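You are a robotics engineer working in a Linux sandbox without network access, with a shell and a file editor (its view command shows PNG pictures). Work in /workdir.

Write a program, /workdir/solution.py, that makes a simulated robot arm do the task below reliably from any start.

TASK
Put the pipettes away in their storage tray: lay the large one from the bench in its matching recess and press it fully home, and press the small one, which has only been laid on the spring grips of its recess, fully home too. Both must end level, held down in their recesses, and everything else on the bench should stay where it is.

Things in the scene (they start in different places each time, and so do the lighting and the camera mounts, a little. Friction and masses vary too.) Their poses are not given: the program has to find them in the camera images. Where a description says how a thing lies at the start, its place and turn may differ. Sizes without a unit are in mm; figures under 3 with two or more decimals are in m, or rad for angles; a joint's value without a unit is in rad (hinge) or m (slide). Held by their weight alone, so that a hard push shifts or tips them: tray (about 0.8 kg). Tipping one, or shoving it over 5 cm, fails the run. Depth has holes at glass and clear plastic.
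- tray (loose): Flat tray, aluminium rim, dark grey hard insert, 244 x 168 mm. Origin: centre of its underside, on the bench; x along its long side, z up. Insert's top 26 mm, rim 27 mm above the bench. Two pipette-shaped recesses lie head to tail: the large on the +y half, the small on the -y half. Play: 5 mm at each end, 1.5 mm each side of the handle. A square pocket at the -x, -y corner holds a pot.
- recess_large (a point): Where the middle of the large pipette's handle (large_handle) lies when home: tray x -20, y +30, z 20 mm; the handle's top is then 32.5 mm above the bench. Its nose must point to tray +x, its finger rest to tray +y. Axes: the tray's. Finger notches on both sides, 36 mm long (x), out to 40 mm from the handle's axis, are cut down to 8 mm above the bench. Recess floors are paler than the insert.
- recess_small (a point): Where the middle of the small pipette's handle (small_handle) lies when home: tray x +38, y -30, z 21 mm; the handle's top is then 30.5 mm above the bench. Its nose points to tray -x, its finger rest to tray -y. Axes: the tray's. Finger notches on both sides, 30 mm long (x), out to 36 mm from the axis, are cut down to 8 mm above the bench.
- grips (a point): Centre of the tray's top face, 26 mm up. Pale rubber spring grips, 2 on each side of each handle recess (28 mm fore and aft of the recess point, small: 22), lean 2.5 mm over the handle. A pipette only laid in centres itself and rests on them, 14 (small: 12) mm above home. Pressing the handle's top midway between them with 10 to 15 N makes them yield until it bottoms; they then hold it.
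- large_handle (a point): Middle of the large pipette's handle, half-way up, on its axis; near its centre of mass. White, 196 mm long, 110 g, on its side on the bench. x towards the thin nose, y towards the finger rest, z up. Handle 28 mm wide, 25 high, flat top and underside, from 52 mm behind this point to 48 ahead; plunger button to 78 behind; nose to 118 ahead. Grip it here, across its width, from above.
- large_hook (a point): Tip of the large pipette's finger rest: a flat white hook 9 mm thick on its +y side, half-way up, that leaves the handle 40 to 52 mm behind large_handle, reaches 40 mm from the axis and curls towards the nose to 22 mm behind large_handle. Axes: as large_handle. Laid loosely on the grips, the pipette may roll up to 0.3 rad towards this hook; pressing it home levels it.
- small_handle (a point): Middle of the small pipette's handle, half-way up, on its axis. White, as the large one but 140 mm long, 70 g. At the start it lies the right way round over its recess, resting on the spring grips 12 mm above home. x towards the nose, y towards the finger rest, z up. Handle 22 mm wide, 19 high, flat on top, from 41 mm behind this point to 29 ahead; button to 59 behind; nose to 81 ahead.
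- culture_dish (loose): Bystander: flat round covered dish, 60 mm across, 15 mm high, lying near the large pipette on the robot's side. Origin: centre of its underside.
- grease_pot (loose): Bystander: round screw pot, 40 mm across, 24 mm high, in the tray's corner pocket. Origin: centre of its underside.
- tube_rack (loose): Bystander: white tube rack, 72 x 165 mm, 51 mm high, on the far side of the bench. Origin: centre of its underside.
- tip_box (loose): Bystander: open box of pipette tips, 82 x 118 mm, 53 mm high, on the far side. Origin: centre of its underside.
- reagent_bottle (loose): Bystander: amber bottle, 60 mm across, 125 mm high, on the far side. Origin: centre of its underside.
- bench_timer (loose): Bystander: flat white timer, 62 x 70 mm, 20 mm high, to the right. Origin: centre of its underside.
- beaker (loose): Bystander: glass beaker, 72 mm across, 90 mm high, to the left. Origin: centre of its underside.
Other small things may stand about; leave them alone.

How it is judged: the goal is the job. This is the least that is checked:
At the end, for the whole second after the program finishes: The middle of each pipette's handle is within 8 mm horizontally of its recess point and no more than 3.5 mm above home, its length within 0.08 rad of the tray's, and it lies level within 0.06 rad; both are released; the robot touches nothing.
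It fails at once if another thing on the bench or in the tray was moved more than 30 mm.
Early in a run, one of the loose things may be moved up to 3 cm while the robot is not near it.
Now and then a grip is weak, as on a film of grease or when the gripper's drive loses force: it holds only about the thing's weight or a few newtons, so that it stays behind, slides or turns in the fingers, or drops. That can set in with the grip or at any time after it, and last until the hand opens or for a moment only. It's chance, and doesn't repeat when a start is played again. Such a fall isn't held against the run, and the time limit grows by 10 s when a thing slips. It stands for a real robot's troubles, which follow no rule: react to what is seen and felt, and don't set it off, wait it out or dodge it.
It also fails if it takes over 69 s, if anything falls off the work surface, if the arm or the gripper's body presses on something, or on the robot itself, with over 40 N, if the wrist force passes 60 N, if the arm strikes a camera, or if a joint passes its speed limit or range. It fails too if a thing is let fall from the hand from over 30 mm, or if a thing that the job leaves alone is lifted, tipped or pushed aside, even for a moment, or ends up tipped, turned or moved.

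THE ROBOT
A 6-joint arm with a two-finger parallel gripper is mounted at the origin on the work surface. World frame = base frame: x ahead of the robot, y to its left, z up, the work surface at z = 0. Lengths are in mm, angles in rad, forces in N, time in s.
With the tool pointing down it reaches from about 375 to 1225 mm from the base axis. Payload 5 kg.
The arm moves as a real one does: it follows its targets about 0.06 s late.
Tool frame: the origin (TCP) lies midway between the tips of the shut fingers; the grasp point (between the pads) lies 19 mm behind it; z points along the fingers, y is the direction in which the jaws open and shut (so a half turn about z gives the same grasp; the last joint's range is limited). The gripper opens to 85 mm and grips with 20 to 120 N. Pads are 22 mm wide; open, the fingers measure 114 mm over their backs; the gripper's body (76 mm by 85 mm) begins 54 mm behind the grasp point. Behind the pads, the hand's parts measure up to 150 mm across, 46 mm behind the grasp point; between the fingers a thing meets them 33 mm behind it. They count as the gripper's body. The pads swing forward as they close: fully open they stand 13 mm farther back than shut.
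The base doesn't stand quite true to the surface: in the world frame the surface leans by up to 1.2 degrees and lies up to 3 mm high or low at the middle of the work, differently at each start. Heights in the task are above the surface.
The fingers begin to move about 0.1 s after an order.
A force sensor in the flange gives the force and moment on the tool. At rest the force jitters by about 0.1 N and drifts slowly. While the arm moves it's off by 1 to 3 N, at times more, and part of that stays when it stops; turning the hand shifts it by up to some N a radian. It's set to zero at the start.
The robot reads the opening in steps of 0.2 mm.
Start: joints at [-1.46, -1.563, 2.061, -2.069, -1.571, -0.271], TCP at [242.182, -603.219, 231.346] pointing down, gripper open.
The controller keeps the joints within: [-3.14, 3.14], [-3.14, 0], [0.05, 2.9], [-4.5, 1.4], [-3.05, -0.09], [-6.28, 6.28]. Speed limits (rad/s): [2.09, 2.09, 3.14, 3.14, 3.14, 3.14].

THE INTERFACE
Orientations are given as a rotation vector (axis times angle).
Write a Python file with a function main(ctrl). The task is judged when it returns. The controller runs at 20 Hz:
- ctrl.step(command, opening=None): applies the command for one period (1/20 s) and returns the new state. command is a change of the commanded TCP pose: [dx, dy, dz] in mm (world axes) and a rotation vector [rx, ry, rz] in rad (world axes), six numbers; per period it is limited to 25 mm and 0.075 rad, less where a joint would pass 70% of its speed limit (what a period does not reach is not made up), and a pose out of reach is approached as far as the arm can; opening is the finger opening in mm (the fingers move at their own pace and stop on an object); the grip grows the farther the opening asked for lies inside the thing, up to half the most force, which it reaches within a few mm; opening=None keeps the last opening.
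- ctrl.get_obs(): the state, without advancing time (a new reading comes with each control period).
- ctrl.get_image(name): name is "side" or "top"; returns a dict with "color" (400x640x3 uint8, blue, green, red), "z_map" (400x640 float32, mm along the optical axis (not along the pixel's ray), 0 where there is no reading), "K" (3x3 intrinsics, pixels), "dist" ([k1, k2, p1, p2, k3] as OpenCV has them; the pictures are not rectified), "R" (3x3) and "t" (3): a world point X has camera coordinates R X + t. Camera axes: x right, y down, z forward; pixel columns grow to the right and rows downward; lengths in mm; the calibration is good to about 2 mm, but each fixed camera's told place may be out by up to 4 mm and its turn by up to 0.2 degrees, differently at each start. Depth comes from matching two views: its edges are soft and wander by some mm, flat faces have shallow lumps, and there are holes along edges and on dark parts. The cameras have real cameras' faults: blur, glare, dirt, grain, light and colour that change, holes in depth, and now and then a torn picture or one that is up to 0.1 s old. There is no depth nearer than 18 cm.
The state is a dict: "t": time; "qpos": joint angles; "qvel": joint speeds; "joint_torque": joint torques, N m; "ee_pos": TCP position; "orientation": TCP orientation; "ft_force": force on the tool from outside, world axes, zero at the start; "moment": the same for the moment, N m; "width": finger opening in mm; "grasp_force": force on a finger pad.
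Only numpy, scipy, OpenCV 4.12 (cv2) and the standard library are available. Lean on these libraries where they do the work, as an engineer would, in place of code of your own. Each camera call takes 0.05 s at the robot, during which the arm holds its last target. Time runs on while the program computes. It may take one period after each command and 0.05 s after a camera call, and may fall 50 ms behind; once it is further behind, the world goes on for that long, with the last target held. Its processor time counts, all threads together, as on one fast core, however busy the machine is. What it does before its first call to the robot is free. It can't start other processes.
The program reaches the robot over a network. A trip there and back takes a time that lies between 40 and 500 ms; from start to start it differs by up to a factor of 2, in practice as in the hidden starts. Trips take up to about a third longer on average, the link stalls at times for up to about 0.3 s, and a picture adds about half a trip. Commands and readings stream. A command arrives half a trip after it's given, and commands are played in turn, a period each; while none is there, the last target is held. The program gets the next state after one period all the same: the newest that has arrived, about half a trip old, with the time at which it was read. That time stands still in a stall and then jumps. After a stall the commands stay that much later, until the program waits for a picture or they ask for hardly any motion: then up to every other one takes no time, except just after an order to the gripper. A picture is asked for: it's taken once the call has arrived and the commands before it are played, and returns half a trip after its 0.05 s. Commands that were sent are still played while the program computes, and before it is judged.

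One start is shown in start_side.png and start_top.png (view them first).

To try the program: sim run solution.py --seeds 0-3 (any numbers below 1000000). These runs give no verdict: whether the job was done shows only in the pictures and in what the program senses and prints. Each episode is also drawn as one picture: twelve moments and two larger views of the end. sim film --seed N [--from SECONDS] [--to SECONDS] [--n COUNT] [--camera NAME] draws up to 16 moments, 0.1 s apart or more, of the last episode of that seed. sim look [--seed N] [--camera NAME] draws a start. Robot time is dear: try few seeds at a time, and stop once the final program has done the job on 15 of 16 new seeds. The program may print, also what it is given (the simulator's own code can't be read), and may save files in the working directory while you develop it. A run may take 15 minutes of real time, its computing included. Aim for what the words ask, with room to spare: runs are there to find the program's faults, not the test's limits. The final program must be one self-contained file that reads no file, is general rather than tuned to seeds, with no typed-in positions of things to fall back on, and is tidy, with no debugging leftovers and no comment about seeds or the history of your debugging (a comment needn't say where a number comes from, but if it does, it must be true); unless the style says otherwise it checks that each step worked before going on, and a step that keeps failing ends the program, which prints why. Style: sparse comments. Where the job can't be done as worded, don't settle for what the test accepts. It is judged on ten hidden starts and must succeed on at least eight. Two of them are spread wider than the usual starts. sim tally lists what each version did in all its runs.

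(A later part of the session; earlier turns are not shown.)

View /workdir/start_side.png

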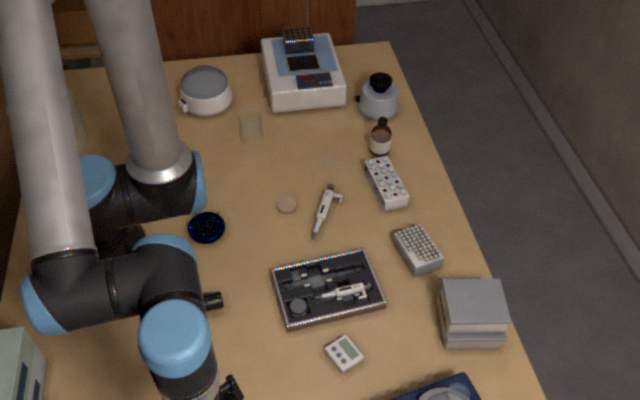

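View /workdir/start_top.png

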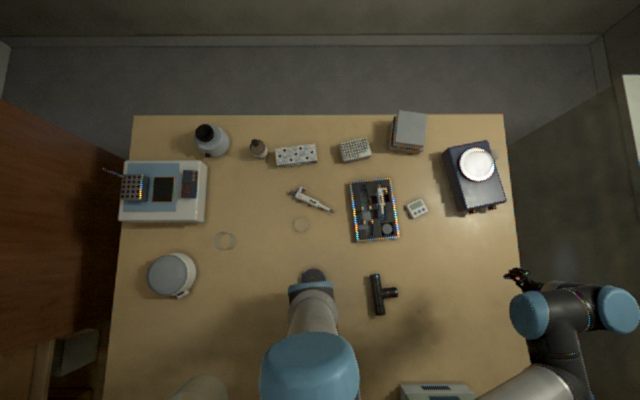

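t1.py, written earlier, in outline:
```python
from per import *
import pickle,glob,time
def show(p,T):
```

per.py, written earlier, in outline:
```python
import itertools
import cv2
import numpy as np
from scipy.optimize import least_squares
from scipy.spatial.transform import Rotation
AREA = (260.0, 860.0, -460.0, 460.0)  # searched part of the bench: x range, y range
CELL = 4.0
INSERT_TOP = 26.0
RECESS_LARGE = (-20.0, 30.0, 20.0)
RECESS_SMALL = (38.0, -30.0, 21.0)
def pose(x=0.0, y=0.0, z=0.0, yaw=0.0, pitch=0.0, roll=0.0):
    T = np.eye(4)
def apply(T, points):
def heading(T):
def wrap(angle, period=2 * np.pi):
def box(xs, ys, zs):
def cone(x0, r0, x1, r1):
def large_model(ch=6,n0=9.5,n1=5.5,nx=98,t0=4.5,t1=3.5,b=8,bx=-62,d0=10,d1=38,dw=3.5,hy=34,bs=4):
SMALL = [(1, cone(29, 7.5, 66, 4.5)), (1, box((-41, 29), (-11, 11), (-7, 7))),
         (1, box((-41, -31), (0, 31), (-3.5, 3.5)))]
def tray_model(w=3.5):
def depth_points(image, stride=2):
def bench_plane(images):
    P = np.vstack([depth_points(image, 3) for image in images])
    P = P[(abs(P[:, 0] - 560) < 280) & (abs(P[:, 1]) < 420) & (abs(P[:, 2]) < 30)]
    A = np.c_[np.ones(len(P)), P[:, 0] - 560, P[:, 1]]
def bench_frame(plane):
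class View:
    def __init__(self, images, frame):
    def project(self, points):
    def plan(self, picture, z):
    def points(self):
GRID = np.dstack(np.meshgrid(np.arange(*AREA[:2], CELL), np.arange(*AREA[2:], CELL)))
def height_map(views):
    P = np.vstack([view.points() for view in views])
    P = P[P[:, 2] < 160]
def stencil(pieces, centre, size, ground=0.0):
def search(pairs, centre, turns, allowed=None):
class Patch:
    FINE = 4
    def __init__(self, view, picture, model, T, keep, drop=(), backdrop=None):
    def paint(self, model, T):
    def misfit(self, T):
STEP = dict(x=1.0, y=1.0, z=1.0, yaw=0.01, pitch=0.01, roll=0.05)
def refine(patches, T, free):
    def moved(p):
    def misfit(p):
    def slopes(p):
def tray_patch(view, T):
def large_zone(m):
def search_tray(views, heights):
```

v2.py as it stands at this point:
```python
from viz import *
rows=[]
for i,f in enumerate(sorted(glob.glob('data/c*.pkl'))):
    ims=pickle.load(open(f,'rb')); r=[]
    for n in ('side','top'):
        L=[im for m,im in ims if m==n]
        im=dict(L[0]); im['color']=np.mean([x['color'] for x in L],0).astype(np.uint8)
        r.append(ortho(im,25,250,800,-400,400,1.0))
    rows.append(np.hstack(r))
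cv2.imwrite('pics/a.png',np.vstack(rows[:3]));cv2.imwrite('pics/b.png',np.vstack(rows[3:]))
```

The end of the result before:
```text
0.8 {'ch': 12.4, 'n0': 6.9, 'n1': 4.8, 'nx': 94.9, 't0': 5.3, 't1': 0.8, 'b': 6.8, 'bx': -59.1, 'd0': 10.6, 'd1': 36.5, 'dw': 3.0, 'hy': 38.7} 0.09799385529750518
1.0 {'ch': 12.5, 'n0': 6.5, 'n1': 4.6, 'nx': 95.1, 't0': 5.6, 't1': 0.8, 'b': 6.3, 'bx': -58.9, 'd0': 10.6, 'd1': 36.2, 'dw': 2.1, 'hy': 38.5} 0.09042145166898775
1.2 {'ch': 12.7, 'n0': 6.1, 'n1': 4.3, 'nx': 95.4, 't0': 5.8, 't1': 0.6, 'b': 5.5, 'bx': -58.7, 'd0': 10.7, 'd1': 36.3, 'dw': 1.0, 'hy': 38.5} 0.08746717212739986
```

```bash
cd /workdir; cat > t6.py <<'E'
from t1 import *
import per
np.set_printoptions(suppress=True,linewidth=200,precision=2)
src=open('exp1_body.py').read(); exec(src[src.index('def edges'):src.index('FLIP=')])
def handle(x0,x1):
    sec=[(sy*y,sz*z) for y,z in((14,4),(12.5,8.5),(9.5,11.3),(5.5,12.5)) for sy in(-1,1) for sz in(-1,1)]
    return np.array([(x,y,z) for x in(x0,x1) for y,z in sec])
def mk(top):
  return [(1,cone(-78,7,-59,7)),(1,cone(-59,4,-52,4)),(2,cone(95,4.5,118,3)),
   (3,box((-52,-40),(10,40),(-4.5,4.5))),(3,box((-40,-22),(36.5,40),(-4.5,4.5))),(4,cone(48,8,95,5)),
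   (5,handle(-52,0)),(6,handle(0,48))]+([(8,box((-52,0),(-7,7),(12.5,)))] if top else [])+[(7,box((10.5,36.5),(-3,3),(12.5,)))]
HAND=[box((-17,17),(-30,30),(-3,48)),box((-25,25),(-68,68),(42,115)),box((-44,44),(-46,46),(70,250))]
G=[(1,box((-20+a-6.5,-20+a+6.5),(30+b-3,30+b+3),(27.5,))) for a in(-28,28) for b in(-15.5,15.5)]
FLIP=np.diag([1.,-1,-1,1])
rows=[]
for f in sorted(glob.glob('data/e1*')):
    d=pickle.load(open(f,'rb')); fr=bench_frame(d['pl'][0]); dz=d['dz']; print(f)
    T=pose(z=-dz)@d['T']; r=[]
    for k in('start','hover','hover0','laid','end'):
        v=View(d['shots'][k]['side'],fr)
        for i in range(3): T=edges(v,T)
        o=d['shots'][k]['o']; H=np.eye(4); H[:3,:3]=Rotation.from_rotvec(o['orientation']).as_matrix(); H[:3,3]=o['ee_pos']; H=pose(z=-dz)@np.linalg.inv(d['frame'])@H@FLIP
        print(' ',k,f3(T))
        if k=='start':
            keep=[box((-20+a-11,-20+a+11),(30+b-8,30+b+8),(26,)) for a in(-28,28) for b in(-15.5,15.5)]
            g,e=refine([Patch(v,v.grey,G,T,keep)],T,('x','y','yaw')); print('     grips',f3(np.linalg.inv(T@pose(-20,30))@g@pose(-20,30))); continue
        for top in(0,1):
          for m in(3,5):
            hov=k[0]=='h'
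            B=H@pose(z=9) if hov else T@pose(-20,30,20)
            for i in range(3):
                p=Patch(v,v.blue*.5+v.grey*.5,mk(top),B,large_zone(m),[h-[0,0,9] for h in HAND] if hov else [])
                B,e=refine([p],B,('x','y','pitch') if hov else ('x','y','yaw'))
            print('     ',top,m,f3(np.linalg.inv(T@pose(-20,30,20))@B),'pitch %.3f'%-B[2,0],round(e,3), f3(np.linalg.inv(H)@B) if hov else '')
        r.append(show(p,B))
    rows.append(np.hstack(r))
cv2.imwrite('pics/a.png',np.vstack(rows))
E
OMP_NUM_THREADS=1 python3 t6.py
```

View /workdir/pics/a.png

```text
data/e1_54484.pk
  start [ 603.9 -234.3    0.    31.2]
     grips [-0.5  1.1  0.  -0.3]
  hover [ 604.7 -234.2    0.    31.2]
      0 3 [ 3.5  5.7 28.9  0.1] pitch -0.023 0.178 [4.7 1.3 9.  0. ]
      0 5 [ 3.7  5.8 28.9  0.1] pitch -0.010 0.221 [4.9 1.4 9.  0. ]
      1 3 [ 3.3  6.  28.9  0.1] pitch -0.022 0.159 [4.5 1.6 9.  0. ]
      1 5 [ 3.8  5.9 28.9  0.1] pitch -0.030 0.208 [5.  1.6 9.  0. ]
  hover0 [ 604.7 -234.3    0.    31.2]
      0 3 [  4.1 -25.1  28.9   0.1] pitch -0.031 0.154 [ 5.3  0.4  9.  -0. ]
      0 5 [  4.3 -24.8  28.9   0.1] pitch -0.025 0.178 [ 5.5  0.7  9.  -0. ]
      1 3 [  3.8 -24.4  28.9   0.1] pitch -0.027 0.135 [5.  1.2 9.  0. ]
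      1 5 [  4.2 -24.5  28.9   0.1] pitch -0.030 0.154 [ 5.4  1.   9.  -0. ]
  laid [ 603.7 -231.4    0.    30.9]
      0 3 [4.8 0.3 0.  1.3] pitch -0.000 0.161 
      0 5 [5.1 0.1 0.  1.2] pitch -0.000 0.155 
      1 3 [4.7 0.3 0.  1.3] pitch -0.000 0.15 
      1 5 [4.5 0.1 0.  1.9] pitch -0.000 0.147 
  end [ 603.9 -231.5    0.    30.9]
      0 3 [5.6 0.4 0.  1.1] pitch -0.000 0.165 
      0 5 [5.5 0.3 0.  1.4] pitch -0.000 0.157 
      1 3 [5.5 0.2 0.  1.8] pitch -0.000 0.155 
      1 5 [5.5 0.2 0.  1.6] pitch -0.000 0.149 
data/e1_55417.pk
  start [480.4 224.9   0.  -34.1]
     grips [-0.6 -0.1  0.   0.6]
  hover [480.4 225.9   0.  -34.2]
      0 3 [-0.3  2.7 28.9 -0.1] pitch 0.035 0.048 [-1.9  1.8  9.   0. ]
      0 5 [ 0.   1.8 28.9 -0.1] pitch 0.026 0.05 [-1.6  0.9  9.   0. ]
      1 3 [-0.2  2.3 28.9 -0.1] pitch 0.033 0.045 [-1.8  1.4  9.   0. ]
      1 5 [-0.2  2.3 28.9 -0.1] pitch 0.033 0.046 [-1.8  1.4  9.   0. ]
  hover0 [480.5 225.7   0.  -34.3]
      0 3 [ -0.9 -27.8  29.   -0. ] pitch 0.027 0.046 [-2.4  1.2  9.  -0. ]
      0 5 [ -1.2 -27.5  29.   -0. ] pitch 0.027 0.047 [-2.7  1.4  9.   0. ]
      1 3 [ -0.9 -27.6  29.   -0. ] pitch 0.031 0.045 [-2.4  1.4  9.  -0. ]
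      1 5 [ -0.9 -27.7  29.   -0. ] pitch 0.029 0.044 [-2.4  1.3  9.  -0. ]
  laid [480.5 225.7   0.  -34.3]
      0 3 [-1.2  0.9  0.   1.4] pitch -0.000 0.122 
      0 5 [-1.2  1.2  0.   1. ] pitch -0.000 0.116 
      1 3 [-1.   0.8  0.   1.1] pitch -0.000 0.12 
      1 5 [-0.9  0.7  0.   1.1] pitch -0.000 0.113 
  end [480.4 225.8   0.  -34.2]
      0 3 [0.4 0.9 0.  1.6] pitch -0.000 0.123 
      0 5 [0.5 0.6 0.  1.9] pitch -0.000 0.115 
      1 3 [0.3 1.8 0.  0.2] pitch -0.000 0.119 
      1 5 [ 0.2  2.1  0.  -0.1] pitch -0.000 0.114
```

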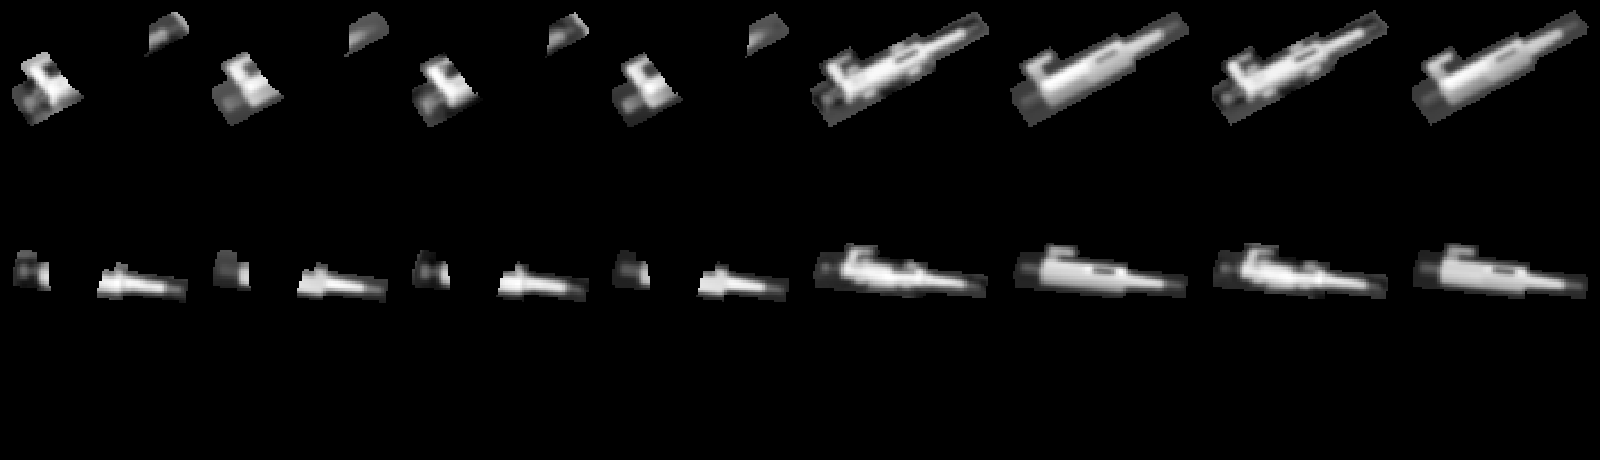

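```bash
cd /workdir; python3 - <<'E'
s=open('t6.py').read()
a=s.index('def mk'); b=s.index('HAND=')
s=s[:a]+'''def above(p,z): return p[p[:,2]>=z]
def mk(top):
  m=[(1,cone(-78,7,-59,7)),(1,cone(-59,4,-52,4)),(2,cone(95,4.5,118,3)),
   (3,box((-52,-40),(10,40),(-4.5,4.5))),(3,box((-40,-22),(36.5,40),(-4.5,4.5)))]
  n=cone(48,8,95,5)
  m+=[(4,n),(5,above(n,-.1))]
  if top: m+=[(12,above(n,2))]
  for k,h in((6,handle(-52,0)),(9,handle(0,48))):
      m+=[(k,h),(k+1,above(h,4))]
      if top: m+=[(k+2,above(h,11))]
  return m+[(13,box((10.5,36.5),(-3,3),(12.5,)))]
'''+s[b:]
open('t6.py','w').write(s)
E
OMP_NUM_THREADS=1 python3 t6.py
```

```text
data/e1_54484.pk
  start [ 603.9 -234.3    0.    31.2]
     grips [-0.5  1.1  0.  -0.3]
  hover [ 604.7 -234.2    0.    31.2]
      0 3 [ 3.3  6.4 28.9  0.1] pitch -0.033 0.142 [ 4.5  2.1  9.  -0. ]
      0 5 [ 3.1  6.  28.9  0.1] pitch -0.022 0.189 [4.3 1.6 9.  0. ]
      1 3 [ 2.8  6.  28.9  0.1] pitch -0.025 0.134 [4.  1.6 9.  0. ]
      1 5 [ 3.1  6.  28.9  0.1] pitch -0.022 0.181 [4.3 1.6 9.  0. ]
  hover0 [ 604.7 -234.3    0.    31.2]
      0 3 [  3.2 -26.   28.9   0.1] pitch -0.026 0.083 [ 4.4 -0.4  9.   0. ]
      0 5 [  3.6 -25.4  28.9   0.1] pitch -0.039 0.123 [ 4.7  0.1  9.  -0. ]
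      1 3 [  3.1 -25.3  28.9   0.1] pitch -0.033 0.083 [ 4.2  0.2  9.  -0. ]
      1 5 [  3.2 -25.1  28.9   0.1] pitch -0.035 0.115 [ 4.4  0.4  9.  -0. ]
  laid [ 603.7 -231.4    0.    30.9]
      0 3 [4.4 0.3 0.  0.9] pitch -0.000 0.133 
      0 5 [4.3 0.2 0.  0.7] pitch -0.000 0.129 
      1 3 [ 4.1  0.8  0.  -0.4] pitch -0.000 0.119 
      1 5 [ 4.   0.6  0.  -0.4] pitch -0.000 0.118 
  end [ 603.9 -231.5    0.    30.9]
      0 3 [5.  0.3 0.  0.7] pitch -0.000 0.133 
      0 5 [4.8 0.4 0.  0.7] pitch -0.000 0.128 
      1 3 [4.8 0.3 0.  0.5] pitch -0.000 0.122 
      1 5 [4.6 0.4 0.  0.3] pitch -0.000 0.118 
data/e1_55417.pk
  start [480.4 224.9   0.  -34.1]
     grips [-0.6 -0.1  0.   0.6]
  hover [480.4 225.9   0.  -34.2]
      0 3 [ 0.   1.9 28.9 -0.1] pitch 0.023 0.034 [-1.6  1.   9.  -0. ]
      0 5 [ 0.1  2.3 28.9 -0.1] pitch 0.027 0.036 [-1.5  1.4  9.  -0. ]
      1 3 [-0.2  2.  28.9 -0.1] pitch 0.030 0.031 [-1.8  1.2  9.  -0. ]
      1 5 [-0.1  1.9 28.9 -0.1] pitch 0.029 0.034 [-1.7  1.1  9.  -0. ]
  hover0 [480.5 225.7   0.  -34.3]
      0 3 [ -1.  -27.1  29.   -0. ] pitch 0.025 0.033 [-2.5  1.9  9.  -0. ]
      0 5 [ -1.  -27.2  29.   -0. ] pitch 0.025 0.033 [-2.5  1.8  9.  -0. ]
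      1 3 [ -0.9 -27.8  29.   -0. ] pitch 0.022 0.03 [-2.4  1.2  9.  -0. ]
      1 5 [ -1.  -27.3  29.   -0. ] pitch 0.026 0.031 [-2.5  1.6  9.   0. ]
  laid [480.5 225.7   0.  -34.3]
      0 3 [-1.3  1.8  0.   0.5] pitch -0.000 0.072 
      0 5 [-1.4  2.5  0.  -0.6] pitch -0.000 0.071 
      1 3 [-1.2  1.5  0.   0.2] pitch -0.000 0.07 
      1 5 [-1.2  1.4  0.   0.3] pitch -0.000 0.068 
  end [480.4 225.8   0.  -34.2]
      0 3 [0.7 1.9 0.  0.4] pitch -0.000 0.073 
      0 5 [0.7 1.5 0.  0.5] pitch -0.000 0.07 
      1 3 [0.6 1.6 0.  0.3] pitch -0.000 0.071 
      1 5 [0.6 0.7 0.  0.4] pitch -0.000 0.068
```

```bash
cd /workdir; cat > solution.py <<'E'
"""Put two pipettes away in their tray.

Lengths are in mm. Poses are 4x4 matrices in the bench frame (z = 0 on the bench).
A hand pose has its origin at the TCP, z up and y along the jaws' travel.
"""
import itertools

import cv2
import numpy as np
from scipy.optimize import least_squares
from scipy.spatial.transform import Rotation

cv2.setNumThreads(1)


class Failure(Exception):
    """The job cannot go on."""


class Retry(Exception):
    """This try at the large pipette went wrong; the hand is to let go and start over."""


def pose(x=0.0, y=0.0, z=0.0, yaw=0.0, pitch=0.0, roll=0.0):
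    T = np.eye(4)
    T[:3, :3] = Rotation.from_euler("ZYX", [yaw, pitch, roll]).as_matrix()
    T[:3, 3] = x, y, z
    return T


def apply(T, points):
    return np.asarray(points, float) @ T[:3, :3].T + T[:3, 3]


def between(A, B):
    return np.linalg.inv(A) @ B


def heading(T):
    return np.arctan2(T[1, 0], T[0, 0])


def dip(T):
    return -np.arcsin(T[2, 0])


def level_at(T, z):
    return pose(T[0, 3], T[1, 3], z, heading(T))


def wrap(angle):
    return (angle + np.pi) % (2 * np.pi) - np.pi


def smooth(u):
    u = np.clip(u, 0, 1)
    return u * u * (3 - 2 * u)


# ---------------------------------------------------------------- shapes

def box(xs, ys, zs):
    return np.array(list(itertools.product(xs, ys, zs)), float)


def cone(x0, r0, x1, r1):
    turn = (np.arange(12) + 0.01) * np.pi / 6
    return np.array([(x, r * np.cos(a), r * np.sin(a)) for x, r in ((x0, r0), (x1, r1)) for a in turn])


def barrel(x0, x1, width, height):
    corner = ((0.5, 0.16), (0.45, 0.34), (0.34, 0.45), (0.2, 0.5))
    return np.vstack([box((x0, x1), (-y * width, y * width), (-z * height, z * height)) for y, z in corner])


def lit(points):
    """A rounded piece with its upper half and its crown, which catch more light."""
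    top = points[:, 2].max()
    return [points, points[points[:, 2] > -0.1 * top], points[points[:, 2] > 0.5 * top]]


# A model is a list of convex pieces, painted in order; each piece's shade is fitted.
LARGE_NOSE, LARGE_HANDLE = cone(48, 8, 95, 5), barrel(-52, 48, 28, 25)
LARGE_HOOK = [box((-52, -40), (10, 40), (-4.5, 4.5)), box((-40, -22), (36.5, 40), (-4.5, 4.5))]
LARGE_ENDS = [cone(-78, 7, -56, 7), cone(95, 4.5, 118, 3)]
LARGE = [*LARGE_ENDS, *LARGE_HOOK, *lit(LARGE_NOSE), *lit(barrel(-52, 0, 28, 25)),
         *lit(barrel(0, 48, 28, 25)), box((10.5, 36.5), (-3, 3), (12.5,))]
LARGE_ZONE = [box((-83, 52), (-19, 19), (-12, 12)), box((48, 123), (-13, 13), (-6, 6)),
              box((-57, -17), (0, 45), (-5, 5))]
SMALL = [box((-41, -32), (8, 30), (-3.5, 3.5)), *lit(cone(29, 6.5, 65, 4)), *lit(barrel(-41, 29, 22, 19)),
         box((3, 24), (-2.5, 2.5), (9.5,))]
SMALL_ZONE = [box((-50, 33), (-16, 16), (-9, 14)), box((29, 75), (-11, 11), (-5, 12)),
              box((-47, -26), (0, 35), (-4, 4))]
GRIP_SPOTS = [(x, y) for x in (-48, 8) for y in (14.5, 45.5)]
GRIPS = [box((x - 6.5, x + 6.5), (y - 3, y + 3), (27.5,)) for x, y in GRIP_SPOTS]
GRIP_ZONE = [box((x - 11, x + 11), (y - 8, y + 8), (27.5,)) for x, y in GRIP_SPOTS]
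HAND = [box((-16, 16), (-30, 30), (-3, 48)), box((-23, 23), (-66, 66), (42, 115)),
        box((-42, 42), (-44, 44), (70, 250))]

INSERT_TOP = 26.0
HOME_LARGE, TOP_LARGE = pose(-20, 30, 20), 32.5
HOME_SMALL, TOP_SMALL = pose(38, -30, 21, np.pi), 30.5
BARE_INSERT = pose(55, 58)

# ---------------------------------------------------------------- seeing

AREA = ((260.0, 860.0), (-460.0, 460.0))
MIDDLE = 560.0
CELL = 4.0
GRID = np.dstack(np.meshgrid(*(np.arange(*span, CELL) for span in AREA), [0.0]))
ALL_TURNS = np.arange(60) * np.pi / 30
NEAR_TURNS = np.arange(-4, 5) * 0.1
CEILING = 135.0  # depth readings above this belong to the arm


def depth_points(image, stride):
    v, u = np.mgrid[:400:stride, :640:stride]
    z = image["z_map"][v, u].ravel()
    pixels = np.stack([u, v], -1).reshape(-1, 1, 2)[z > 0].astype(np.float32)
    rays = cv2.undistortPoints(pixels, image["K"], image["dist"]).reshape(-1, 2)
    z = z[z > 0, None]
    return (np.hstack([rays * z, z]) - image["t"]) @ image["R"]


def bench_plane(images):
    """Height of the bench at the middle of the work, and its slopes along x and y."""
    P = np.vstack([depth_points(image, 4) for image in images]) - [MIDDLE, 0, 0]
    P = P[(abs(P) < [280, 420, 30]).all(1)]
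    A = np.c_[np.ones(len(P)), P[:, :2]]
    near = np.ones(len(P), bool)
    for band in (12, 8, 6, 6, 6):
        plane = np.linalg.lstsq(A[near], P[near, 2], rcond=None)[0]
        near = abs(A @ plane - P[:, 2]) < band
    return plane


def bench_frame(height, slope_x, slope_y):
    return pose(MIDDLE, 0, height, 0, -slope_x, slope_y) @ pose(-MIDDLE)


class View:
    """The median of one camera's pictures, with that camera's geometry in the bench frame."""

    def __init__(self, images, frame):
        color = np.median([image["color"] for image in images], 0).astype(np.float32)
        self.grey = color @ np.float32([0.25, 0.5, 0.25])
        self.white = color @ np.float32([0.7, 0.3, 0.0])  # blue sets white apart from the tan bench
        self.image, self.frame = images[-1], frame

    def project(self, points):
        image = self.image
        c = apply(self.frame, points) @ image["R"].T + image["t"]
        u = c[..., :2] / c[..., 2:]
        r2 = (u * u).sum(-1, keepdims=True)
        k1, k2, _, _, k3 = image["dist"]
        return u * (1 + r2 * (k1 + r2 * (k2 + r2 * k3))) * image["K"].diagonal()[:2] + image["K"][:2, 2]

    def sample(self, picture, points):
        uv = self.project(points).astype(np.float32)
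        return cv2.remap(picture, uv, None, cv2.INTER_LINEAR, borderMode=cv2.BORDER_REPLICATE)

    def points(self):
        return apply(np.linalg.inv(self.frame), depth_points(self.image, 1))


def height_map(views):
    P = np.vstack([view.points() for view in views])
    P = P[P[:, 2] < CEILING]
    span = [(lo - CELL / 2, hi - CELL / 2) for lo, hi in AREA[::-1]]
    count, total = (cv2.GaussianBlur(np.histogram2d(P[:, 1], P[:, 0], GRID.shape[:2], span, weights=w)[0],
                                     (0, 0), 0.7) for w in (None, P[:, 2]))
    return (total / (count + 0.02)).astype(np.float32)


def within(T, x_span, y_span):
    """The cells of the grid inside a rectangle in T's frame."""
    x, y, _ = np.moveaxis(apply(np.linalg.inv(T), GRID), -1, 0)
    return (x > x_span[0]) & (x < x_span[1]) & (y > y_span[0]) & (y < y_span[1])


def stencil(pieces, size, centre=(0, 0), ground=0.0):
    """Plan view of (value, convex piece) pairs on `size` cells about `centre`."""
    canvas = np.full((size[1] * 4, size[0] * 4), ground, np.float32)
    for value, points in pieces:
        uv = ((points[:, :2] - centre) / CELL + np.array(size) / 2) * 4 - 0.5
        cv2.fillConvexPoly(canvas, cv2.convexHull(np.round(uv).astype(np.int32)), float(value))
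    return cv2.GaussianBlur(cv2.resize(canvas, size, interpolation=cv2.INTER_AREA), (0, 0), 0.8)


def search(pairs, turns, allowed, centre=(0, 0)):
    """Score and pose of the best normalised correlation of (map, stencil) pairs."""
    rows, cols = allowed.shape
    side = int(np.hypot(rows, cols))
    origin = (np.array(pairs[0][1].shape[::-1]) - 1) / 2 - np.array(centre) / CELL
    best = -1.0, pose()
    for yaw in turns:
        R = pose(yaw=yaw)[:2, :2]
        M = np.c_[R, np.array([cols, rows]) / 2 - R @ [side / 2, side / 2]]
        score = 0
        for image, shape in pairs:
            turned = cv2.warpAffine(image, M, (side, side), flags=cv2.INTER_LINEAR | cv2.WARP_INVERSE_MAP,
                                    borderMode=cv2.BORDER_REFLECT)
            score = score + cv2.matchTemplate(turned, shape, cv2.TM_CCOEFF_NORMED) / len(pairs)
        M[:, 2] += R @ origin
        mask = cv2.warpAffine(allowed.astype(np.uint8), M, score.shape[::-1], flags=cv2.WARP_INVERSE_MAP)
        _, top, _, where = cv2.minMaxLoc(score, mask)
        if top > best[0]:
            best = top, pose(*(M @ [*where, 1] * CELL + GRID[0, 0, :2]), 0, yaw)
    return best


class Patch:
    """The part of a picture about a model at pose T, less what the `hidden` pieces cover."""
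    FINE = 4

    def __init__(self, view, model, zone, T, hidden=()):
        self.view, self.model = view, model
        uv = view.project(apply(T, np.vstack(zone)))
        self.low = np.clip(np.floor(uv.min(0)).astype(int) - 4, 0, [630, 390])
        high = np.clip(np.ceil(uv.max(0)).astype(int) + 5, self.low + 10, [640, 400])
        self.shape = tuple(high - self.low)[::-1]
        self.pixel = np.kron(np.arange(np.prod(self.shape)).reshape(self.shape), np.ones((self.FINE,) * 2, int))
        self.mask = ((self.paint(zone, T) > 0) & (self.paint(hidden, pose()) == 0))[2::self.FINE, 2::self.FINE]
        window = view.white[self.low[1]:high[1], self.low[0]:high[0]]
        seen = cv2.GaussianBlur(window, (0, 0), 0.7)[self.mask]
        self.seen = seen / (seen.std() + 1e-6)
        self.ramp = np.argwhere(self.mask) / self.shape - 0.5

    def paint(self, pieces, T):
        canvas = np.zeros(self.pixel.shape, np.uint8)
        for label, points in enumerate(pieces, 1):
            uv = (self.view.project(apply(T, points)) - self.low + 0.5) * self.FINE - 0.5
            cv2.fillConvexPoly(canvas, cv2.convexHull(np.round(uv * 16).astype(np.int32)), label, shift=4)
        return canvas

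    def misfit(self, T):
        n = len(self.model) + 1
        cover = np.bincount((self.pixel * n + self.paint(self.model, T)).ravel(), minlength=self.mask.size * n)
        cover = cv2.GaussianBlur(cover.reshape(*self.shape, n).astype(np.float32), (0, 0), 1.0)
        A = cover[self.mask] / self.FINE ** 2
        A = np.hstack([A, self.ramp, self.ramp * A[:, :1]])
        return A @ np.linalg.solve(A.T @ A + 1e-3 * np.eye(A.shape[1]), A.T @ self.seen) - self.seen


def fit(views, model, zone, T, free, hidden=()):
    """T moved along its `free` axes to explain the views best, and the share left unexplained."""
    unit = dict(x=1.0, y=1.0, z=1.0, yaw=0.01, pitch=0.01, roll=0.05)
    start = np.full(len(free), 3.0)  # its length sets the solver's first step

    def moved(p):
        return T @ pose(**{axis: value * unit[axis] for axis, value in zip(free, p - start)})

    def misfit(p):
        return np.concatenate([patch.misfit(moved(p)) for patch in patches])

    def slopes(p):
        return np.array([misfit(p + d) - misfit(p - d) for d in 0.5 * np.eye(len(p))]).T

    for _ in range(2):
        patches = [Patch(view, model, zone, T, hidden) for view in views]
        result = least_squares(misfit, start, slopes, loss="soft_l1", f_scale=0.3, xtol=1e-2, ftol=1e-3, max_nfev=8)
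        T = moved(result.x)
    return T, np.mean(result.fun ** 2)


def fit_rim(view, tray):
    """The tray's pose from the edge between its dark insert and its rim."""
    picture = cv2.GaussianBlur(view.grey, (0, 0), 0.6)
    across = np.arange(-10, 10.1, 0.5)
    for _ in range(3):
        rows, found = [], []
        for nx, ny, half, span in ((1, 0, 115, 70), (-1, 0, 115, 70), (0, 1, 77, 108), (0, -1, 77, 108)):
            along = np.linspace(-span, span, span // 9 * 12)
            points = (half + across)[:, None] * [nx, ny, 0] + along[:, None, None] * [-ny, nx, 0]
            profiles = view.sample(picture, apply(tray, points + [0, 0, INSERT_TOP + 0.5]))
            profiles = cv2.GaussianBlur(profiles.reshape(-1, 12, len(across)).mean(1), (9, 1), 1.5)
            for rise, s in zip(np.gradient(profiles, axis=1), along.reshape(-1, 12).mean(1)):
                weight = np.clip(rise - 0.6 * rise.max(), 0, None) * (abs(across - across[rise.argmax()]) < 4)
                rows.append([nx, ny, -s, 1])
                found.append(weight @ across / (weight.sum() + 1e-9))
        A = np.array(rows, float)
        x, y, yaw, _ = least_squares(lambda p: A @ p - found, np.zeros(4), loss="cauchy", f_scale=0.5).x
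        tray = tray @ pose(x, y, 0, yaw)
    return tray


def search_tray(views, heights, near=None):
    small = [(1.3, apply(HOME_SMALL, points)) for points in SMALL]
    look = stencil([(0, box((-117, 117), (-79, 79), (0,))), *small], (72, 54), ground=1.0)
    shape = stencil([(1, box((-122, 122), (-84, 84), (0,)))], (72, 54))
    grey = sum(np.log(view.sample(view.grey, GRID + [0, 0, INSERT_TOP]) + 20) for view in views)
    if near is None:
        turns, allowed = ALL_TURNS, np.ones(heights.shape, bool)
    else:
        turns, allowed = heading(near) + NEAR_TURNS, within(near, (-50, 50), (-50, 50))
    score, tray = search([(grey, look), (np.clip(heights, 0, 35), shape)], turns, allowed)
    print("DBG tray score %.2f" % score)
    if score < 0.45:
        raise Failure("the tray is not to be seen")
    return tray


def search_large(views, heights, tray, support, turns, allowed):
    """Score and rough pose of the large pipette, taken to lie on a surface at height `support`."""
    size, centre = (58, 24), (20, 8)
    body = [*LARGE_HOOK, LARGE_NOSE, LARGE_HANDLE]
    look = stencil([(-0.4, LARGE_ENDS[0]), *((1, points) for points in body), (0, LARGE[-1])], size, centre)
    shape = stencil([(points[:, 2].max() + 12.5, points) for points in LARGE_ENDS + body], size, centre)
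    white = sum(np.log(view.sample(view.white, GRID + [0, 0, support + 18]) + 20) for view in views)
    tray_cells = within(tray, (-125, 125), (-87, 87))
    if support:
        insert = within(tray, (-112, 112), (-74, 74))
        white[~insert] += np.median(white[insert]) - np.median(white[~tray_cells])
    else:
        white[tray_cells] = np.median(white)
    relief = np.clip(heights, support - 5, support + 60)
    score, T = search([(white, look), (relief, shape)], turns, allowed, centre)
    return score, level_at(T, support + 12.5)


def nose_contrast(view, T):
    """How much brighter the large pipette's nose is than what lies beside it."""
    lines = [[(x, y, 2) for x in range(70, 91, 2)] for y in (0, -15, 15)]
    nose, *beside = view.sample(view.white, apply(T, lines)).mean(1)
    return nose / (np.mean(beside) + 1) - 1


# ---------------------------------------------------------------- moving

class Arm:
    FLIP = np.diag([1.0, -1.0, -1.0, 1.0])
    LEVER = 0.27  # m from the force sensor to the fingertips

    def __init__(self, ctrl, frame):
        self.ctrl, self.frame = ctrl, frame
        self.state = ctrl.get_obs()
        self.target = self.actual()
        self.opening = 85.0
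        self.carrying = False

    def actual(self):
        T = pose(*self.state["ee_pos"])
        T[:3, :3] = Rotation.from_rotvec(self.state["orientation"]).as_matrix()
        return between(self.frame, T @ self.FLIP)

    def height(self):
        return self.actual()[2, 3]

    def load(self):
        """The upward force on the hand, and the force along its jaws as the moment shows it."""
        x_axis = self.frame[:3, :3] @ self.target[:3, 0]
        return np.array([self.state["ft_force"][2], self.state["moment"] @ x_axis / self.LEVER])

    def shift_frame(self, dz):
        self.frame = self.frame @ pose(z=dz)
        self.target = pose(z=-dz) @ self.target

    def step(self, T=None):
        T = self.target if T is None else T
        shift = T[:3, 3] - self.target[:3, 3]
        turn = Rotation.from_matrix(T[:3, :3] @ self.target[:3, :3].T).as_rotvec()
        self.target = T
        self.state = self.ctrl.step((np.array([shift, turn]) @ self.frame[:3, :3].T).ravel(), self.opening)
        if self.carrying and self.state["width"] < 21:
            self.carrying = False
            raise Retry("the pipette slipped out of the fingers")

    def settle(self, extra=0):
        for _ in range(50):
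            error = between(self.target, self.actual())
            if np.linalg.norm(error[:3, 3]) < 0.4 and abs(heading(error)) < 0.004:
                break
            self.step()
        else:
            raise Failure("the arm is held up short of its target")
        for _ in range(extra):
            self.step()

    def follow(self, path, speed=18.0):
        """Move along path(0..1), speeding up and slowing down evenly."""
        knots = np.linspace(0, 1, 13)
        poses = [path(u) for u in knots]
        periods = [0.0]
        for A, B in zip(poses, poses[1:]):
            D = between(A, B)
            turn = Rotation.from_matrix(D[:3, :3]).magnitude()
            wrist = wrap(heading(D) - np.arctan2(B[1, 3], B[0, 3]) + np.arctan2(A[1, 3], A[0, 3]))
            periods.append(max(np.linalg.norm(D[:3, 3]) / speed, turn / 0.065, abs(wrist) / 0.085, 1e-4))
        periods = np.cumsum(periods)
        ramp = 7
        cruise = int(np.ceil(periods[-1]))
        pace = np.convolve(np.ones(cruise), np.ones(min(ramp, 3 + cruise)))
        for u in np.interp(np.cumsum(pace) / pace.sum() * periods[-1], periods, knots):
            self.step(path(u))

    def move(self, B, speed=18.0):
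        """Move to B, swinging about the base."""
        A = self.target
        turn = Rotation.from_matrix(B[:3, :3] @ A[:3, :3].T).as_rotvec()
        a, b = (np.array([np.hypot(*T[:2, 3]), np.arctan2(T[1, 3], T[0, 3]), T[2, 3]]) for T in (A, B))

        def path(u):
            radius, bearing, z = a + u * (b - a)
            T = pose(radius * np.cos(bearing), radius * np.sin(bearing), z)
            T[:3, :3] = Rotation.from_rotvec(u * turn).as_matrix() @ A[:3, :3]
            return T

        self.follow(path, speed)

    def move_z(self, z, speed=18.0):
        self.move(pose(z=z - self.target[2, 3]) @ self.target, speed)

    def nearest(self, T):
        """T or its half turn, whichever keeps the wrist nearer to the middle of its range."""
        bearing = np.arctan2(T[1, 3], T[0, 3])
        return T if abs(wrap(heading(T) - bearing + 1.0)) < np.pi / 2 else T @ pose(yaw=np.pi)

    def fingers(self, opening, rate=85.0):
        """Work the fingers and wait until they have stopped."""
        while self.opening != opening:
            self.opening += np.clip(opening - self.opening, -rate, rate)
            self.step()
        since, width = self.state["t"] + 0.35, self.state["width"]
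        while self.state["t"] < since:
            self.step()
            if abs(self.state["width"] - width) > 0.3:
                since, width = max(since, self.state["t"] + 0.12), self.state["width"]

    def descend(self, floor, force, lead, centring=False):
        """Go down to `floor` or until `force` is met; True if it was met.

        The target never leads the hand's last known height by much more than `lead`,
        which bounds the force however late the readings come.
        """
        self.settle(2)
        samples = []
        for _ in range(3):
            self.step()
            samples.append(self.load())
        zero = np.mean(samples, 0)
        pauses = 25
        deadline = self.state["t"] + 15
        while self.state["t"] < deadline:
            up, side = self.load() - zero
            if up > force:
                return True
            if self.height() < floor + 0.2:
                return False
            z = self.target[2, 3]
            goal = min(z, max(z - lead / 3, self.height() - lead - max(up, 0) / 45, floor))
            slide = 0.0
            if centring and abs(side) > 0.3:
                slide = np.clip(0.1 * side, -0.2, 0.2)
                if abs(side) > 0.9 and pauses:
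                    goal, pauses = z, pauses - 1
            self.step(pose(z=goal - z) @ self.target @ pose(y=slide))
        return True


# ---------------------------------------------------------------- the job

class Job:
    LOOK_HEIGHT = 145.0  # the side camera sees under the hand from here
    GRIP_DEPTH = 8.5  # TCP below the handle's axis

    def __init__(self, ctrl):
        self.ctrl = ctrl
        shots = {name: self.pictures(name) for name in ("side", "top")}
        planes = {name: bench_plane(images) for name, images in shots.items()}
        self.frames = {name: bench_frame(*plane) for name, plane in planes.items()}
        height, slope_x, slope_y = np.mean(list(planes.values()), 0)
        self.arm = Arm(ctrl, bench_frame(np.clip(height, -3, 3), slope_x, slope_y))
        self.parked = self.arm.target

        # The cameras' errors are independent: shift both to where they see the tray on average.
        views = [View(shots[name], self.frames[name]) for name in shots]
        rough = search_tray(views, height_map(views))
        seen = [self.fit_grips(view, fit_rim(view, rough)) for view in views]
        centre = np.mean([T[:3, 3] for T in seen], 0)
        for name, view, T in zip(shots, views, seen):
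            self.frames[name] = view.frame = view.frame @ pose(*(T[:3, 3] - centre))
        self.tray = pose(*centre, heading(seen[0]))
        self.rim = self.tray
        print("DBG trays", *map(f3, seen), planes)
        self.survey(views)

    def pictures(self, name):
        return [self.ctrl.get_image(name) for _ in range(3)]

    def look(self, name="side"):
        self.arm.settle(1)
        return View(self.pictures(name), self.frames[name])

    @staticmethod
    def fit_grips(view, rim):
        """The tray's pose with its place taken from the grips of the empty large recess."""
        tray, unexplained = fit([view], GRIPS, GRIP_ZONE, rim, ("x", "y"))
        print("DBG grips", f3(between(rim, tray)), round(unexplained, 2))
        return tray if unexplained < 0.45 and np.linalg.norm(between(rim, tray)[:2, 3]) < 3 else rim

    def track_tray(self, view, empty=False):
        """Update the tray's pose from a side view; True if it has moved."""
        rim = fit_rim(view, search_tray([view], height_map([view]), self.tray))
        change = between(self.rim, rim)
        moved = np.linalg.norm(change[:2, 3]) > 2 or abs(heading(change)) > 0.015
        print("DBG track", f3(change))
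        if empty:
            self.tray, self.rim = self.fit_grips(view, rim), rim
        elif moved:
            self.tray, self.rim = rim @ between(self.rim, self.tray), rim
        return moved

    def survey(self, views):
        """Find the large pipette, on the bench or on the tray, with the arm out of the way."""
        self.heights = height_map(views)
        on_tray = within(self.tray, (-122, 122), (-84, 84))
        score, T = search_large(views, self.heights, self.tray, 0.0, ALL_TURNS, ~on_tray)
        print("DBG bench %.2f" % score, f3(T))
        if score < 0.65:
            allowed = within(self.tray, (-150, 150), (-112, 112))
            allowed &= ~within(self.tray @ HOME_SMALL, (-30, 30), (-9, 9))
            other = search_large(views, self.heights, self.tray, INSERT_TOP, ALL_TURNS, allowed)
            print("DBG ontray %.2f" % other[0], f3(other[1]))
            score, T = max((score, T), other, key=lambda found: found[0])
        if score < 0.4:
            raise Failure("the large pipette is not to be seen")
        self.on_bench = not within(self.tray, (-122, 122), (-84, 84))[self.footprint(T, 0)].any()
        free = ("x", "y", "yaw") if self.on_bench else ("x", "y", "z", "yaw", "pitch")
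        self.large, unexplained = fit(views, LARGE, LARGE_ZONE, T, free)
        print("DBG large", self.on_bench, f3(self.large), round(dip(self.large), 3), round(unexplained, 2))

    @staticmethod
    def footprint(T, margin):
        return (within(T, (-78 - margin, 118 + margin), (-10 - margin, 10 + margin))
                | within(T, (-52 - margin, 20 + margin), (-14 - margin, 40 + margin)))

    def above_tray(self):
        self.arm.move(self.arm.nearest(level_at(self.tray @ pose(yaw=np.pi / 2), self.LOOK_HEIGHT)))

    def touch_insert(self):
        """Set the height of the bench frame by touching the tray's insert."""
        arm = self.arm
        spot = arm.nearest(self.tray @ BARE_INSERT @ pose(yaw=np.pi / 2))
        arm.move(level_at(spot, INSERT_TOP + 30))
        arm.move_z(INSERT_TOP + 7.5)
        if not arm.descend(INSERT_TOP - 9, 3.0, 0.8):
            raise Failure("the tray is not where it was seen")
        print("DBG touch %.1f" % (arm.height() - INSERT_TOP))
        arm.shift_frame(arm.height() - INSERT_TOP)

    def press(self, place, top, raised=14.0):
        """Press a handle's top with the shut fingertips across it; True if it bottoms at home."""
        arm = self.arm
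        clear = top + 22
        arm.move_z(max(clear, arm.target[2, 3]))
        arm.opening = 0.0
        arm.move(arm.nearest(level_at(place @ pose(yaw=np.pi / 2), clear)))
        if arm.state["width"] > 1:
            arm.fingers(0.0)
        arm.move_z(top + raised + 2)
        met = arm.descend(top + 2.5, 6.0, 1.5) or arm.descend(top - 3, 16.0, 0.8)
        error = arm.height() - top
        print("DBG press %.2f" % error, met, arm.state["t"])
        arm.move_z(clear)
        return met and abs(error) < 1.5

    def pick(self):
        """Grip the large pipette and lift it; returns its pose in the hand."""
        arm = self.arm
        T = self.large
        arm.opening = 46.0
        arm.move_z(max(self.LOOK_HEIGHT - 40, arm.target[2, 3]))
        arm.move(arm.nearest(level_at(T, self.LOOK_HEIGHT)))
        if self.on_bench:
            view = self.look()
            score, seen = search_large([view], height_map([view]), self.tray, 0.0, heading(T) + NEAR_TURNS,
                                       within(T, (-45, 45), (-45, 45)))
            seen, unexplained = fit([view], LARGE, LARGE_ZONE, seen, ("x", "y", "yaw"))
            print("DBG relook %.2f %.2f" % (score, unexplained), f3(between(T, seen)), nose_contrast(view, seen))
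            if score < 0.4:
                raise Retry("the pipette is no longer where it was seen")
            change = between(T, seen)
            if np.linalg.norm(change[:2, 3]) > 4 or abs(heading(change)) > 0.05:
                T = self.large = seen
        grip = arm.nearest(pose(*T[:3, 3], heading(T), dip(T)) @ pose(z=-self.GRIP_DEPTH))
        arm.move(pose(z=23) @ grip)
        if arm.descend(grip[2, 3], 4.0, 1.8):
            if arm.height() > T[2, 3] + 2:
                raise Retry("the fingers landed on something")
            arm.move_z(arm.height() + 3)
        arm.settle()
        arm.fingers(15.0, 2.0)
        print("DBG grip", arm.state["width"], arm.state["grasp_force"], arm.state["t"])
        if not 23 < arm.state["width"] < 31:
            raise Retry("the fingers did not close on the handle")
        arm.carrying = True
        held = between(arm.actual(), T)
        return pose(z=held[2, 3], yaw=np.pi * (held[0, 0] < 0))

    def held_pose(self, view, held):
        """The held pipette's pose as the camera sees it, or None if it has shifted much in the fingers."""
        hand = self.arm.actual()
        T, unexplained = fit([view], LARGE, LARGE_ZONE, hand @ held, ("x", "y", "pitch"),
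                             [apply(hand, points) for points in HAND])
        off = between(hand @ held, T)
        print("DBG held", f3(off), "%.3f %.2f nose %.2f" % (dip(off), unexplained, nose_contrast(view, T)))
        sound = unexplained < 0.45 and nose_contrast(view, T) > 0.04
        return T if sound and abs(off[0, 3]) < 14 and abs(off[1, 3]) < 10 and abs(dip(off)) < 0.18 else None

    def route(self, A, B):
        """The pipette's level path from A to B, which turns in its middle part, and its clear height."""
        bearing = np.arctan2(A[1, 3], A[0, 3])
        turn = wrap(heading(B) - heading(A))

        def path(u):
            x, y = A[:2, 3] + u * (B[:2, 3] - A[:2, 3])
            return pose(x, y, 0, heading(A) + turn * smooth((u - 0.1) / 0.8))

        swept = np.any([self.footprint(path(u), 12) for u in np.linspace(0, 1, 25)], 0)
        return path, max(self.heights[swept].max(), 32) + 22

    def put_down(self, held, place):
        """Lower the held pipette onto the place it came from."""
        arm = self.arm
        hand = place @ np.linalg.inv(held)
        arm.move(pose(z=arm.target[2, 3] - hand[2, 3]) @ hand, 10)
        arm.descend(hand[2, 3] + 0.5, 15.0, 1.6)

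    def release(self):
        self.arm.carrying = False
        self.arm.fingers(max(38.0, self.arm.opening), 4.0)

    def lay(self, held):
        """Line the held pipette up with its recess by sight and lower it in; True if it went in."""
        arm = self.arm
        hover = pose(z=30)
        for _ in range(2):
            arm.move(hover @ self.tray @ HOME_LARGE @ np.linalg.inv(held), 10)
            view = self.look()
            self.track_tray(view)
            T = self.held_pose(view, held)
            if T is None:
                return False
            in_hand = between(arm.actual(), T)
            if abs(dip(T)) < 0.06:
                in_hand[:3, :3] = held[:3, :3]
            home = self.tray @ HOME_LARGE @ np.linalg.inv(in_hand)
            arm.move(hover @ home, 10)
            arm.move(pose(z=21) @ home)
            met = arm.descend(home[2, 3] + 3, 8.0, 1.2, centring=True)
            left = arm.height() - home[2, 3]
            print("DBG lay", met, round(left, 1), f3(between(home, arm.actual())), arm.state["t"])
            if left < 15.5:
                return True
            arm.move_z(home[2, 3] + 30)
        return False

    def stow_large(self):
        """Bring the large pipette into its recess; returns where to press it."""
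        arm = self.arm
        held = self.pick()
        source = self.large
        path, height = self.route(source, self.tray @ HOME_LARGE)
        height = max(height, source[2, 3] + 25)
        print("DBG carry height %.1f" % height)
        to_hand = np.linalg.inv(held)
        arm.move_z(height - held[2, 3], 8)
        arm.move(level_at(source, height) @ to_hand)
        if self.held_pose(self.look(), held) is not None:
            arm.follow(lambda u: level_at(path(u), height) @ to_hand, 11)
            if self.lay(held):
                place = arm.actual()
                self.release()
                return place
            arm.move_z(height + 25 - held[2, 3])
            arm.follow(lambda u: level_at(path(1 - u), height + 25) @ to_hand, 11)
        self.put_down(held, source)
        raise Retry("the pipette did not sit right in the fingers")

    def in_recess(self):
        off = between(self.tray @ HOME_LARGE, self.large)
        return abs(off[0, 3]) < 6.5 and abs(off[1, 3]) < 4 and abs(heading(off)) < 0.07 and abs(dip(off)) < 0.2

    def start_over(self):
        arm = self.arm
        self.release()
        arm.move_z(max(self.LOOK_HEIGHT, arm.target[2, 3]))
        arm.move(self.parked)
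        views = [self.look("side"), self.look("top")]
        self.track_tray(views[0])
        self.survey(views)

    def seen_home(self):
        """Whether the large and the small pipette are each seen to lie at home."""
        self.arm.move_z(self.LOOK_HEIGHT)
        view = self.look()
        self.track_tray(view)
        verdicts = []
        for model, zone, home in ((LARGE, LARGE_ZONE, HOME_LARGE), (SMALL, SMALL_ZONE, HOME_SMALL)):
            T, unexplained = fit([view], model, zone, self.tray @ home, ("x", "y", "yaw"))
            off = between(self.tray @ home, T)
            print("DBG home", f3(off), round(unexplained, 2))
            verdicts.append(unexplained < 0.45 and abs(off[0, 3]) < 8 and abs(off[1, 3]) < 4
                            and abs(heading(off)) < 0.05)
        return verdicts

    def press_small(self):
        for _ in range(3):
            pressed = self.press(self.tray @ HOME_SMALL, TOP_SMALL, 12.0)
            self.arm.move_z(self.LOOK_HEIGHT)
            self.track_tray(self.look(), empty=True)
            if pressed:
                return
        raise Failure("the small pipette does not go home")

    def run(self):
        self.arm.opening = 0.0
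        self.above_tray()
        self.track_tray(self.look(), empty=True)
        self.touch_insert()
        self.press_small()
        for _ in range(4):
            try:
                place = self.tray @ HOME_LARGE if self.in_recess() else self.stow_large()
                if not self.press(place, TOP_LARGE):
                    raise Retry("the large pipette did not go home")
                large, small = self.seen_home()
                if not large:
                    raise Retry("the large pipette is not seen at home")
                if not small:
                    self.press_small()
                    if not all(self.seen_home()):
                        raise Failure("the small pipette does not stay home")
                return
            except Retry as trouble:
                print(f"Starting over: {trouble}.")
                self.start_over()
        raise Failure("the large pipette could not be put away in four tries")


def f3(T): return np.round([T[0,3],T[1,3],T[2,3],heading(T)*100],1).tolist()  # DBG


def main(ctrl):
    job = None
    try:
        job = Job(ctrl)
        job.run()
        print("Both pipettes are home.")
    except Failure as reason:
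        print(f"Stopped: {reason}.")
E
cat > mkdev.sh <<'E'
#!/bin/bash
# dev build: the solution plus a recorder of pictures and states
cat solution.py > dev.py
cat >> dev.py <<'P'

_main=main
def main(ctrl):
    import pickle
    class R:
        ims=[];log=[]
        def get_obs(s): return ctrl.get_obs()
        def step(s,c,o=None):
            st=ctrl.step(c,o); s.log.append((np.array(c),o,st)); return st
        def get_image(s,n):
            im=ctrl.get_image(n); s.ims.append((n,im,ctrl.get_obs())); return im
    r=R()
    try: _main(r)
    finally:
        k=int(abs(r.ims[0][1]['t'][0])*100); print('rec',k)
        pickle.dump((r.ims,r.log),open('data/r%d.pk'%k,'wb'))
P
[ -n "$1" ] && cat $1 >> dev.py
exit 0
E
chmod +x mkdev.sh; cat > t7.py <<'E'
import solution as S,pickle,glob,time,numpy as np
class C:
    def __init__(s,f): ims=pickle.load(open(f,'rb')); s.q={n:[x[1] for x in ims if x[0]==n] for n in('side','top')}
    def get_image(s,n): return s.q[n].pop(0)
    def get_obs(s): return dict(ee_pos=np.array([242,-603,231.]),orientation=np.array([2.6025,-1.7595,0]))
for f in sorted(glob.glob('data/c*.pkl')):
    c=C(f); t=time.process_time(); S.Job(c); print(time.process_time()-t)
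E
OMP_NUM_THREADS=1 python3 t7.py
```

```text
DBG tray score 0.82
DBG grips [-0.3, -0.6, 0.0, 0.0] 0.11
DBG grips [-0.2, 1.6, 0.0, 0.0] 0.18
DBG trays [607.8, -215.4, 0.0, 5.8] [606.3, -213.9, 0.0, 5.8] {'side': array([-7.11559121e+00,  2.15605135e-02,  2.84485978e-03]), 'top': array([-1.37646103,  0.0217591 ,  0.00256797])}
DBG bench 0.80 [590.9, 101.4, 12.5, -188.5]
DBG large True [592.4, 102.0, 12.5, -192.2] -0.0 0.11
1.5263507319999998
DBG tray score 0.84
DBG grips [-2.3, 0.5, 0.0, -0.0] 0.14
DBG grips [0.3, 0.6, 0.0, -0.0] 0.19
DBG trays [572.0, 136.3, 0.0, -28.8] [572.0, 127.1, 0.0, -28.3] {'side': array([-7.16056336,  0.0099013 ,  0.01572099]), 'top': array([1.86091195, 0.00600778, 0.01330056])}
DBG bench 0.73 [492.4, -264.2, 12.5, -251.3]
DBG large True [491.4, -262.2, 12.5, -251.5] -0.0 0.12
1.189988767
DBG tray score 0.80
DBG grips [-0.6, -1.1, 0.0, -0.0] 0.23
DBG grips [0.3, -0.0, 0.0, -0.0] 0.34
DBG trays [603.8, -235.6, 0.0, 31.3] [601.1, -226.5, 0.0, 31.2] {'side': array([-4.16709112e+00, -1.68448818e-02, -1.97117202e-03]), 'top': array([-2.59038264e+00, -1.64825498e-02,  1.02184622e-03])}
DBG bench 0.75 [591.9, 97.9, 12.5, -146.6]
DBG large True [593.9, 98.9, 12.5, -148.8] -0.0 0.11
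1.2389429170000001
DBG tray score 0.84
DBG grips [0.8, 0.4, 0.0, -0.0] 0.13
DBG grips [-0.2, -1.3, 0.0, 0.0] 0.19
DBG trays [479.6, 225.5, 0.0, -34.2] [485.2, 225.7, 0.0, -34.4] {'side': array([ 2.89531949e+00, -1.29969636e-03,  1.55456423e-02]), 'top': array([ 4.17153848e+00, -1.22362115e-04,  1.29985320e-02])}
DBG bench 0.83 [461.4, -43.0, 12.5, -83.8]
DBG large True [460.3, -42.5, 12.5, -84.4] -0.0 0.1
1.229429197
DBG tray score 0.83
DBG grips [-2.7, 1.1, 0.0, 0.0] 0.11
DBG grips [0.1, -0.0, 0.0, -0.0] 0.11
DBG trays [569.5, 224.5, 0.0, -29.4] [574.4, 225.4, 0.0, -30.0] {'side': array([ 5.57760655e+00, -1.33473245e-02, -5.40084820e-04]), 'top': array([-4.62238605e+00, -1.20022707e-02, -3.23937722e-03])}
DBG bench 0.83 [659.8, -64.8, 12.5, -167.6]
DBG large True [658.6, -66.7, 12.5, -168.7] -0.0 0.12
1.182814939
DBG tray score 0.84
DBG grips [-0.0, -1.1, 0.0, -0.0] 0.2
DBG grips [0.8, -2.9, 0.0, -0.0] 0.18
DBG trays [595.8, -193.1, 0.0, -14.5] [595.1, -195.6, 0.0, -15.4] {'side': array([ 1.12094709, -0.00282463,  0.02019887]), 'top': array([-2.69550050e+00,  1.11555051e-03,  1.81788184e-02])}
DBG bench 0.80 [437.7, 271.2, 12.5, -199.0]
DBG large True [439.7, 270.5, 12.5, -199.5] -0.0 0.12
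1.5715522160000006
```

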